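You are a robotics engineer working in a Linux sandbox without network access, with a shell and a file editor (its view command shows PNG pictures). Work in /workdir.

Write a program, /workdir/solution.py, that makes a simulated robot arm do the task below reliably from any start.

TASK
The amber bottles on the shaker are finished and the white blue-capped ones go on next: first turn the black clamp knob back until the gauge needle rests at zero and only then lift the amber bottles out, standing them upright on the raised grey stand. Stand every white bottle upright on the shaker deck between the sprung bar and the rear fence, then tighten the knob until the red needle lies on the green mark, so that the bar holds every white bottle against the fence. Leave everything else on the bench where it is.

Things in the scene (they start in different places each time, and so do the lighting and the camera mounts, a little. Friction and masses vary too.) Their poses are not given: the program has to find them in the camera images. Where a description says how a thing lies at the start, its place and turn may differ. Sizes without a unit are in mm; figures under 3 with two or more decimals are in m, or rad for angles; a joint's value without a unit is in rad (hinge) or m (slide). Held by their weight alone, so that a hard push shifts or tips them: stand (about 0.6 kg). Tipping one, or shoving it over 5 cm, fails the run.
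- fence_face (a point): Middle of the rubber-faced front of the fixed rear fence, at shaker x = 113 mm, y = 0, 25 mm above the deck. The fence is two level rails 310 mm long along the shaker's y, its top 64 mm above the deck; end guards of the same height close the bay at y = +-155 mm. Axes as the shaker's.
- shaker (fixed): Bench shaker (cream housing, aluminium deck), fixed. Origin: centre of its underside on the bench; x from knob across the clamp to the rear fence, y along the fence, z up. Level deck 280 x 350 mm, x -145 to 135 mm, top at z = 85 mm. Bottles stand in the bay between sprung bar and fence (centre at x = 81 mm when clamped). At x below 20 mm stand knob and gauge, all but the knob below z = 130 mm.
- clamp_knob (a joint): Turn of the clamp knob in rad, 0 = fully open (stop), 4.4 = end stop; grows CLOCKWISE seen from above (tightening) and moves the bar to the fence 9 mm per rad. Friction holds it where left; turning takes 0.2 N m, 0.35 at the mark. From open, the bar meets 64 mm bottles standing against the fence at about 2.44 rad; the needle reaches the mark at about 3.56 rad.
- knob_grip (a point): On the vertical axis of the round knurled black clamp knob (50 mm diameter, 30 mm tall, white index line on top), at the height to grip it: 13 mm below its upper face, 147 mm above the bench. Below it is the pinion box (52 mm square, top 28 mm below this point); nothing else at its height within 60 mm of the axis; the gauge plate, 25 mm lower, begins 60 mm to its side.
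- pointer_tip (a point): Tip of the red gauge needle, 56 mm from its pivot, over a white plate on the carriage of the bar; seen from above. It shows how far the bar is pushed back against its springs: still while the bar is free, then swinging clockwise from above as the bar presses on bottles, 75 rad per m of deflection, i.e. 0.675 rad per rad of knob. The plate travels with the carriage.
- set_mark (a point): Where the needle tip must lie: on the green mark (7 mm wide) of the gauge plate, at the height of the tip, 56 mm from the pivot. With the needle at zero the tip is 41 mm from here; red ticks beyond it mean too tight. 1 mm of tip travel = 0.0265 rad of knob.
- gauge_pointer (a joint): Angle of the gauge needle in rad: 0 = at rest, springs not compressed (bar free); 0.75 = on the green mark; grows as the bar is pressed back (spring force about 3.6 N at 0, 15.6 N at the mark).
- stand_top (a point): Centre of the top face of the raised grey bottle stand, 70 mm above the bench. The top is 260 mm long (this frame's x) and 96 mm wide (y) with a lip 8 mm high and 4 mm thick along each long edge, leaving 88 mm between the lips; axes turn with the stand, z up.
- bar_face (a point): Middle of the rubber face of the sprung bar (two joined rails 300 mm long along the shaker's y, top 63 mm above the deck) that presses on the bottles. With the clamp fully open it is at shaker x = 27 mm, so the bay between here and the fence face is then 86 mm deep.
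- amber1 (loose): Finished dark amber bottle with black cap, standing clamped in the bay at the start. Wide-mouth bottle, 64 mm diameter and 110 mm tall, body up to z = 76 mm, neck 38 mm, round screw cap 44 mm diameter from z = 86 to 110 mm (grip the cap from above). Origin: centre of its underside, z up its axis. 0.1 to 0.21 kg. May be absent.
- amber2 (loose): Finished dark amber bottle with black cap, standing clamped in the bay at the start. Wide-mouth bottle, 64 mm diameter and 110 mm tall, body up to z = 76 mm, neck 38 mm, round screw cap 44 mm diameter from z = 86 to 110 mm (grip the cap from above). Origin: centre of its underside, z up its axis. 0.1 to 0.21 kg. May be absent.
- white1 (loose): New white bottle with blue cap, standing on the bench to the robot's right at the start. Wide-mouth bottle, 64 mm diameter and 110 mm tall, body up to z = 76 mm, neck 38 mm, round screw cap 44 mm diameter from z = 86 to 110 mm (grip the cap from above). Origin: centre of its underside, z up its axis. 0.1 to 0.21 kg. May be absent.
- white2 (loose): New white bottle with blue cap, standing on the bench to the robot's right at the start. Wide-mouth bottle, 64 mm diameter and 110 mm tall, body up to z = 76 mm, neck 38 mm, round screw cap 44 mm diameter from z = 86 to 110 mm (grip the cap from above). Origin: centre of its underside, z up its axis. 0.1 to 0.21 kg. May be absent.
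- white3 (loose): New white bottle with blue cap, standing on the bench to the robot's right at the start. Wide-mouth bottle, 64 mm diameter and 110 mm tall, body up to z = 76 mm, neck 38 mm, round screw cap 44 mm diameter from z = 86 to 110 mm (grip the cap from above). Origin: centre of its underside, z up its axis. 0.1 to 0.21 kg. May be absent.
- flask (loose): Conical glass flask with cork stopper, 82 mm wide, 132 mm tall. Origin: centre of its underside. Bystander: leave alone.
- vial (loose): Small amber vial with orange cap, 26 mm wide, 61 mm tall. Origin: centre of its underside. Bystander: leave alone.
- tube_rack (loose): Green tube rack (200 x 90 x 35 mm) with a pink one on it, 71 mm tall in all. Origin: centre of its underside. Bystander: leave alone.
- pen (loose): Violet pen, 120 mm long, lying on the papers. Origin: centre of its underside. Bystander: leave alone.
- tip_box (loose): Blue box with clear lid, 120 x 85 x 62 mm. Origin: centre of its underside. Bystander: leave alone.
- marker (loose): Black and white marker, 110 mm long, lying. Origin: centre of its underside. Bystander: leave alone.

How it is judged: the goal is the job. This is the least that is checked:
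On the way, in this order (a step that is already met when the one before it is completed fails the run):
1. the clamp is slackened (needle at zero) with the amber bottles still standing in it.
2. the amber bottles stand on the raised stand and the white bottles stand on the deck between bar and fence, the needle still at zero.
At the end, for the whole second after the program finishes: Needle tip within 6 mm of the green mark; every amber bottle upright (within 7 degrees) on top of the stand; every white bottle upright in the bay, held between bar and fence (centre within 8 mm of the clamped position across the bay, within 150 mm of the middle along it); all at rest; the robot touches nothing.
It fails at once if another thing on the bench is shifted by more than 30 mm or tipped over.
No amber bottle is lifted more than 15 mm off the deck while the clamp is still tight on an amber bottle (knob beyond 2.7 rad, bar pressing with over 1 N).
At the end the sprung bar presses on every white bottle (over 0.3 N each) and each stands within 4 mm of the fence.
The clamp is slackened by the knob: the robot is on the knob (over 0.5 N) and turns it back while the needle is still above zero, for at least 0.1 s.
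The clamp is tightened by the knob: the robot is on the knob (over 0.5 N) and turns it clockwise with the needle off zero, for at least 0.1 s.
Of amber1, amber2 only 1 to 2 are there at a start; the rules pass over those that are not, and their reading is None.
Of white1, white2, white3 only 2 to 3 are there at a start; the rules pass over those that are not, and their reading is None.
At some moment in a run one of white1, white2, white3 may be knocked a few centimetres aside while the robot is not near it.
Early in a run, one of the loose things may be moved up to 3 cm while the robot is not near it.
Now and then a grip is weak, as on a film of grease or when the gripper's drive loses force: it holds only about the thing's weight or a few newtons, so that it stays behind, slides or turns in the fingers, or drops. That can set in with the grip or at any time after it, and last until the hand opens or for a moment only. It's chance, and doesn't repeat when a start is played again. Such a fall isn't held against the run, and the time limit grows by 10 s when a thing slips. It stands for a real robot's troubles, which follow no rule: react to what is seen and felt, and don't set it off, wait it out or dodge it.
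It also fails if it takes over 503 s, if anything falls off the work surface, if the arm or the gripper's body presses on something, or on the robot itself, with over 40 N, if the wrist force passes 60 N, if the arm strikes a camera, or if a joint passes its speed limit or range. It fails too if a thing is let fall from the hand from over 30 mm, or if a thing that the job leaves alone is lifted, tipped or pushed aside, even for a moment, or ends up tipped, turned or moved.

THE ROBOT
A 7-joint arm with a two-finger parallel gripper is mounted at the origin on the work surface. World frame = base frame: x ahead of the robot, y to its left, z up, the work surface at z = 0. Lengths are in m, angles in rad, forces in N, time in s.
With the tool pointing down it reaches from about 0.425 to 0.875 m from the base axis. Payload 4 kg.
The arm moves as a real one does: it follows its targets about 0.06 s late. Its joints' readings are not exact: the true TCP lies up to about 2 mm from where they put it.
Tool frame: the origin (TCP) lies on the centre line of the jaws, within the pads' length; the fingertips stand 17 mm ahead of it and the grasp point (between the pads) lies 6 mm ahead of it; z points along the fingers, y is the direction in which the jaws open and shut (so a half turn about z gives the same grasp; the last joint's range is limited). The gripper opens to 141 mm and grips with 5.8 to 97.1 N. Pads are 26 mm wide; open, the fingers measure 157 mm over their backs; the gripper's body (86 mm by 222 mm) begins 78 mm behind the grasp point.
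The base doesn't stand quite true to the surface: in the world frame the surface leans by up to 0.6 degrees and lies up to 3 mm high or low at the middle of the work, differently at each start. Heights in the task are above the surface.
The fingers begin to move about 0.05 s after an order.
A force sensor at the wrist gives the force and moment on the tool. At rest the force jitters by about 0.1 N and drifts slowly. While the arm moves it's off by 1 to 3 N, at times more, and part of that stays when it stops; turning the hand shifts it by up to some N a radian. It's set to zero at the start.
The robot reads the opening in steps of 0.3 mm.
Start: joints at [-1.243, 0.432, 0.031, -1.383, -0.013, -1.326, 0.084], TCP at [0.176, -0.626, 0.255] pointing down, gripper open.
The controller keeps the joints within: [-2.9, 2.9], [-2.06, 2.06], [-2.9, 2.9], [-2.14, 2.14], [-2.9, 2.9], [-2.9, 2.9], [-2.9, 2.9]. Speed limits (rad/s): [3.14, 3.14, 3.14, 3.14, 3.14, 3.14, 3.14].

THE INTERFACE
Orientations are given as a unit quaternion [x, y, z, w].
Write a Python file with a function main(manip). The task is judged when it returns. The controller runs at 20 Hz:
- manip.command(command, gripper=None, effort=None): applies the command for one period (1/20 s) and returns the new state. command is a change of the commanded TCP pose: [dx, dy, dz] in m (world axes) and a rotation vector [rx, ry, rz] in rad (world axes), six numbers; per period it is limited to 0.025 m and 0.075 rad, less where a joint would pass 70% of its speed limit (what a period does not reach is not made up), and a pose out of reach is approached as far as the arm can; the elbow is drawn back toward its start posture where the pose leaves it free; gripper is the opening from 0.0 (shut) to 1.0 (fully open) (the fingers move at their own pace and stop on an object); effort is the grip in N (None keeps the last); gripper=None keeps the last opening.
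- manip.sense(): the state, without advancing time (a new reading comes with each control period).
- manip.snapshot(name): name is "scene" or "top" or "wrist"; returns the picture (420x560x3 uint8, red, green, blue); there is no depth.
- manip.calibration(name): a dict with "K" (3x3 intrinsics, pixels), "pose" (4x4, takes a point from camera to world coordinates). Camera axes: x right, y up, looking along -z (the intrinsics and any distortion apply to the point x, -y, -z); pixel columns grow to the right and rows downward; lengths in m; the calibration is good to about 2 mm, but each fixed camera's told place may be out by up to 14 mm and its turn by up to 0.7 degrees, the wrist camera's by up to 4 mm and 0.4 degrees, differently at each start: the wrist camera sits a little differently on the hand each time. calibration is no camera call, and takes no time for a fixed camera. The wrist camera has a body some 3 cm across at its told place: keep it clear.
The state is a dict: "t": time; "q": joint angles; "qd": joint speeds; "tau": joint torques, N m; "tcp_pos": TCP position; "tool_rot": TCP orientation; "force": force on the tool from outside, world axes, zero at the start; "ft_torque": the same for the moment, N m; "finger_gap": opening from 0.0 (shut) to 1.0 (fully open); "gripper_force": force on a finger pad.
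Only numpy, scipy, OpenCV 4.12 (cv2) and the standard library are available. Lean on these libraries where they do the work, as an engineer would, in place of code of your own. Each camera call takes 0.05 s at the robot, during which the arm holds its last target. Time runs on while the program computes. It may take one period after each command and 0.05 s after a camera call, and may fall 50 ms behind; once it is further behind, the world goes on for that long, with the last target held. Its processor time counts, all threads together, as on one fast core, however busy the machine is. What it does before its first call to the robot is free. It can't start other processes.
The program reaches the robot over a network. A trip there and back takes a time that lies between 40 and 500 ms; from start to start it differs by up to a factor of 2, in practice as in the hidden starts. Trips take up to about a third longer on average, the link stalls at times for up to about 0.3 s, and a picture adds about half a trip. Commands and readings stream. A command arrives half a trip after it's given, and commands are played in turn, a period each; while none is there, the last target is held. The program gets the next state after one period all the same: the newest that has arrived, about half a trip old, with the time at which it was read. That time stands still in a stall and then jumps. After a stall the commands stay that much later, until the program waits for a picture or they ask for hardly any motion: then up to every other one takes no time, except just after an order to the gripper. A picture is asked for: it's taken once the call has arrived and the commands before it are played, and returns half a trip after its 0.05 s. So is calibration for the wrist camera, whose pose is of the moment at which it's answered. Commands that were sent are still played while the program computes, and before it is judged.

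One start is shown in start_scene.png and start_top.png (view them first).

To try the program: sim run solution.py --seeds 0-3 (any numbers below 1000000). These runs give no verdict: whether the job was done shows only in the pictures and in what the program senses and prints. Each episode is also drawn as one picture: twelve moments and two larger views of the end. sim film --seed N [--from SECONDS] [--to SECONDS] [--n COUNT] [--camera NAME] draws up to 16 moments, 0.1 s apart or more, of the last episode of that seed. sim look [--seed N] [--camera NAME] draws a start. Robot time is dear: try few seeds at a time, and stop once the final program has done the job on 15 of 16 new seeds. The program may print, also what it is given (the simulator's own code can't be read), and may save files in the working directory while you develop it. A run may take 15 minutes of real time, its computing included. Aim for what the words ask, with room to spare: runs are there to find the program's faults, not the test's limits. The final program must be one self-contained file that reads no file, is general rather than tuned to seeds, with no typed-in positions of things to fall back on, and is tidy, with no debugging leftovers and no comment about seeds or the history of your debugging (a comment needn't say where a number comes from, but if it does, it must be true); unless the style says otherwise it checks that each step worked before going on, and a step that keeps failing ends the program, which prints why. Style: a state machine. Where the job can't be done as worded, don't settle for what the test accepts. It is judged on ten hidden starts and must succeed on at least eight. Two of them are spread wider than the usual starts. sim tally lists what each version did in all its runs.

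View /workdir/start_scene.png

View /workdir/start_top.png

```bash
cd /workdir; ls -la; sim --help; sim run --help; sim look --help; sim film --help; nproc; python3 -V
```

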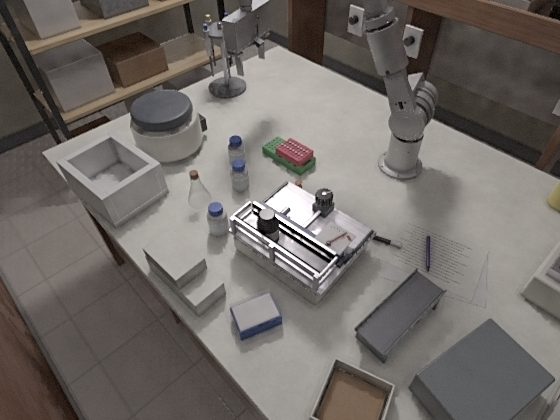

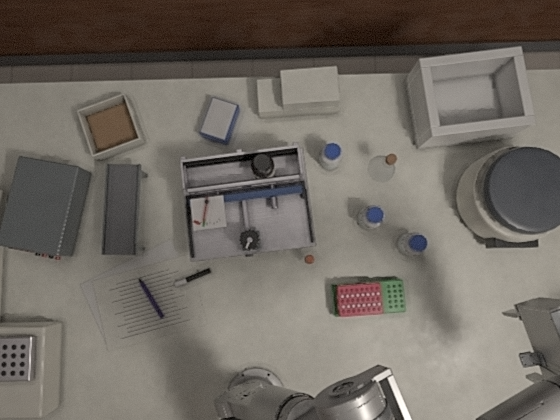

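```text
total 660
drwxr-xr-x  3 agent agent   4096 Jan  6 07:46 .
drwxr-xr-x 23 root  root    4096 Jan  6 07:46 ..
drwxr-xr-x  2 agent agent   4096 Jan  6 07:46 pics
-rw-r--r--  1 agent agent 334555 Jan  1  1970 start_scene.png
-rw-r--r--  1 agent agent 324818 Jan  1  1970 start_top.png
usage: sim [-h] {run,look,film,tally} ...

positional arguments:
  {run,look,film,tally}

options:
  -h, --help            show this help message and exit
usage: sim run [-h] [--seeds SEEDS] [--film] program

positional arguments:
  program

options:
  -h, --help     show this help message and exit
  --seeds SEEDS
  --film
usage: sim look [-h] [--seed SEED] [--camera CAMERA]

options:
  -h, --help       show this help message and exit
  --seed SEED
  --camera CAMERA
usage: sim film [-h] [--seed SEED] [--from START] [--to STOP] [--n N]
                [--camera CAMERA]

options:
  -h, --help       show this help message and exit
  --seed SEED
  --from START
  --to STOP
  --n N
  --camera CAMERA
4
Python 3.13.15
```

```bash
cd /workdir; ls pics; for s in 1 2 3; do time sim look --seed $s --camera top; done; sim look --seed 1 --camera wrist; sim look --seed 1; ls pics; sim tally; python3 -c "import cv2,scipy,numpy;print(cv2.__version__,scipy.__version__,numpy.__version__)"; python3 -c "import matplotlib"
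```

```text
picture: /workdir/pics/look_1.png
picture: /workdir/pics/look_2.png
picture: /workdir/pics/look_3.png
picture: /workdir/pics/look_4.png
picture: /workdir/pics/look_5.png
look_1.png
look_2.png
look_3.png
look_4.png
look_5.png
no runs yet
4.12.0 1.16.1 2.3.5

real	0m1.841s
user	0m0.020s
sys	0m0.012s

real	0m1.845s
user	0m0.031s
sys	0m0.000s

real	0m1.643s
user	0m0.021s
sys	0m0.011s
Traceback (most recent call last):
  File "<string>", line 1, in <module>
    import matplotlib
ModuleNotFoundError: No module named 'matplotlib'
```

View /workdir/pics/look_1.png

View /workdir/pics/look_2.png

View /workdir/pics/look_4.png

View /workdir/pics/look_5.png

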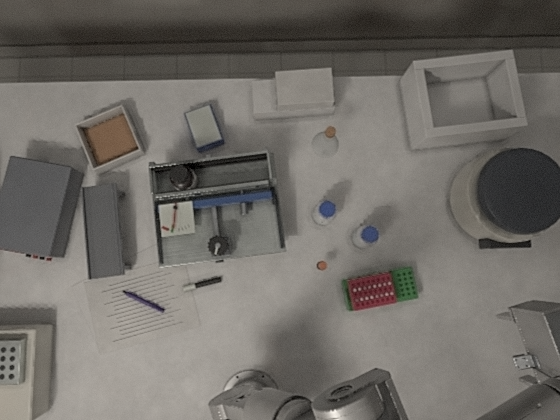

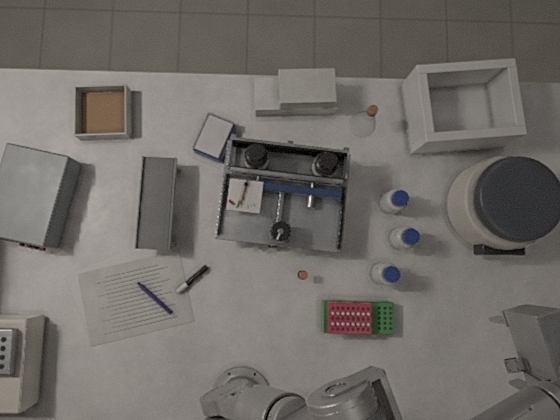

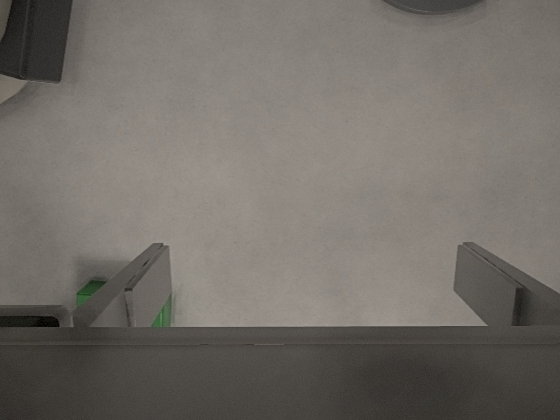

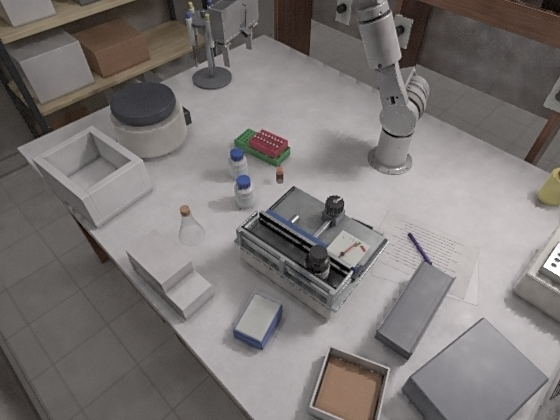

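```bash
cd /workdir; mkdir -p dev; cat > dev/probe0.py <<'E'
import numpy as np, cv2, pickle
def main(m):
    np.set_printoptions(precision=4,suppress=True)
    s=m.sense(); print(s)
    out={}
    for n in ("top","scene","wrist"):
        c=m.calibration(n); print(n,c)
        out[n]=(m.snapshot(n),c); print(m.sense()['t'])
    pickle.dump(out,open('/workdir/dev/p0.pkl','wb'))
E
sim run dev/probe0.py --seeds 1; ls dev pics
```

```text
seed 1: ran (3.32 s)
  peaks (forces smoothed over 0.04 s; joint_speed as a share of its limit): {'wrist_N': 0.11, 'joint_speed': 0.0}
  printed:
    {'t': 0.0, 'q': array([-1.2463,  0.4325,  0.0342, -1.3882, -0.0132, -1.3236,  0.0853]), 'qd': array([-0.0008, -0.0006,  0.0015,  0.0005,  0.0011,  0.0009,  0.0004]), 'tau': array([  0.2384, -44.0933,  -1.9972,  14.8423,  -1.5872,  -0.0446,
             0.0497]), 'tcp_pos': array([ 0.1759, -0.6245,  0.2532]), 'tool_rot': array([ 0.7969, -0.6041, -0.0007, -0.0013]), 'force': array([0., 0., 0.]), 'ft_torque': array([ 0.0031, -0.0071,  0.0021]), 'gripper_force': 0.0, 'finger_gap': 0.9997438087105038}
    top {'K': array([[430.4127,   0.    , 274.0374],
           [  0.    , 430.4127, 213.2212],
           [  0.    ,   0.    ,   1.    ]]), 'pose': array([[-0.0198,  0.9931, -0.1157,  0.3674],
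           [-0.9998, -0.0206, -0.0054, -0.0653],
           [-0.0078,  0.1156,  0.9933,  1.2614],
           [ 0.    ,  0.    ,  0.    ,  1.    ]])}
    0.375
    scene {'K': array([[400.5532,   0.    , 284.677 ],
           [  0.    , 400.5532, 204.2493],
           [  0.    ,   0.    ,   1.    ]]), 'pose': array([[-0.7027, -0.529 ,  0.4758,  1.0794],
           [ 0.7114, -0.5343,  0.4566,  0.4946],
           [ 0.0127,  0.6593,  0.7518,  0.9978],
           [ 0.    ,  0.    ,  0.    ,  1.    ]])}
    0.9083
    wrist {'K': array([[420.7424,   0.    , 281.0564],
           [  0.    , 420.7424, 211.4463],
           [  0.    ,   0.    ,   1.    ]]), 'pose': array([[-0.9627,  0.2632,  0.0629,  0.2136],
           [-0.2706, -0.9349, -0.2296, -0.6918],
           [-0.0016, -0.238 ,  0.9713,  0.432 ],
           [ 0.    ,  0.    ,  0.    ,  1.    ]])}
    1.8417
1 run
dev:
p0.pkl
probe0.py

pics:
look_1.png
look_2.png
look_3.png
look_4.png
look_5.png
```

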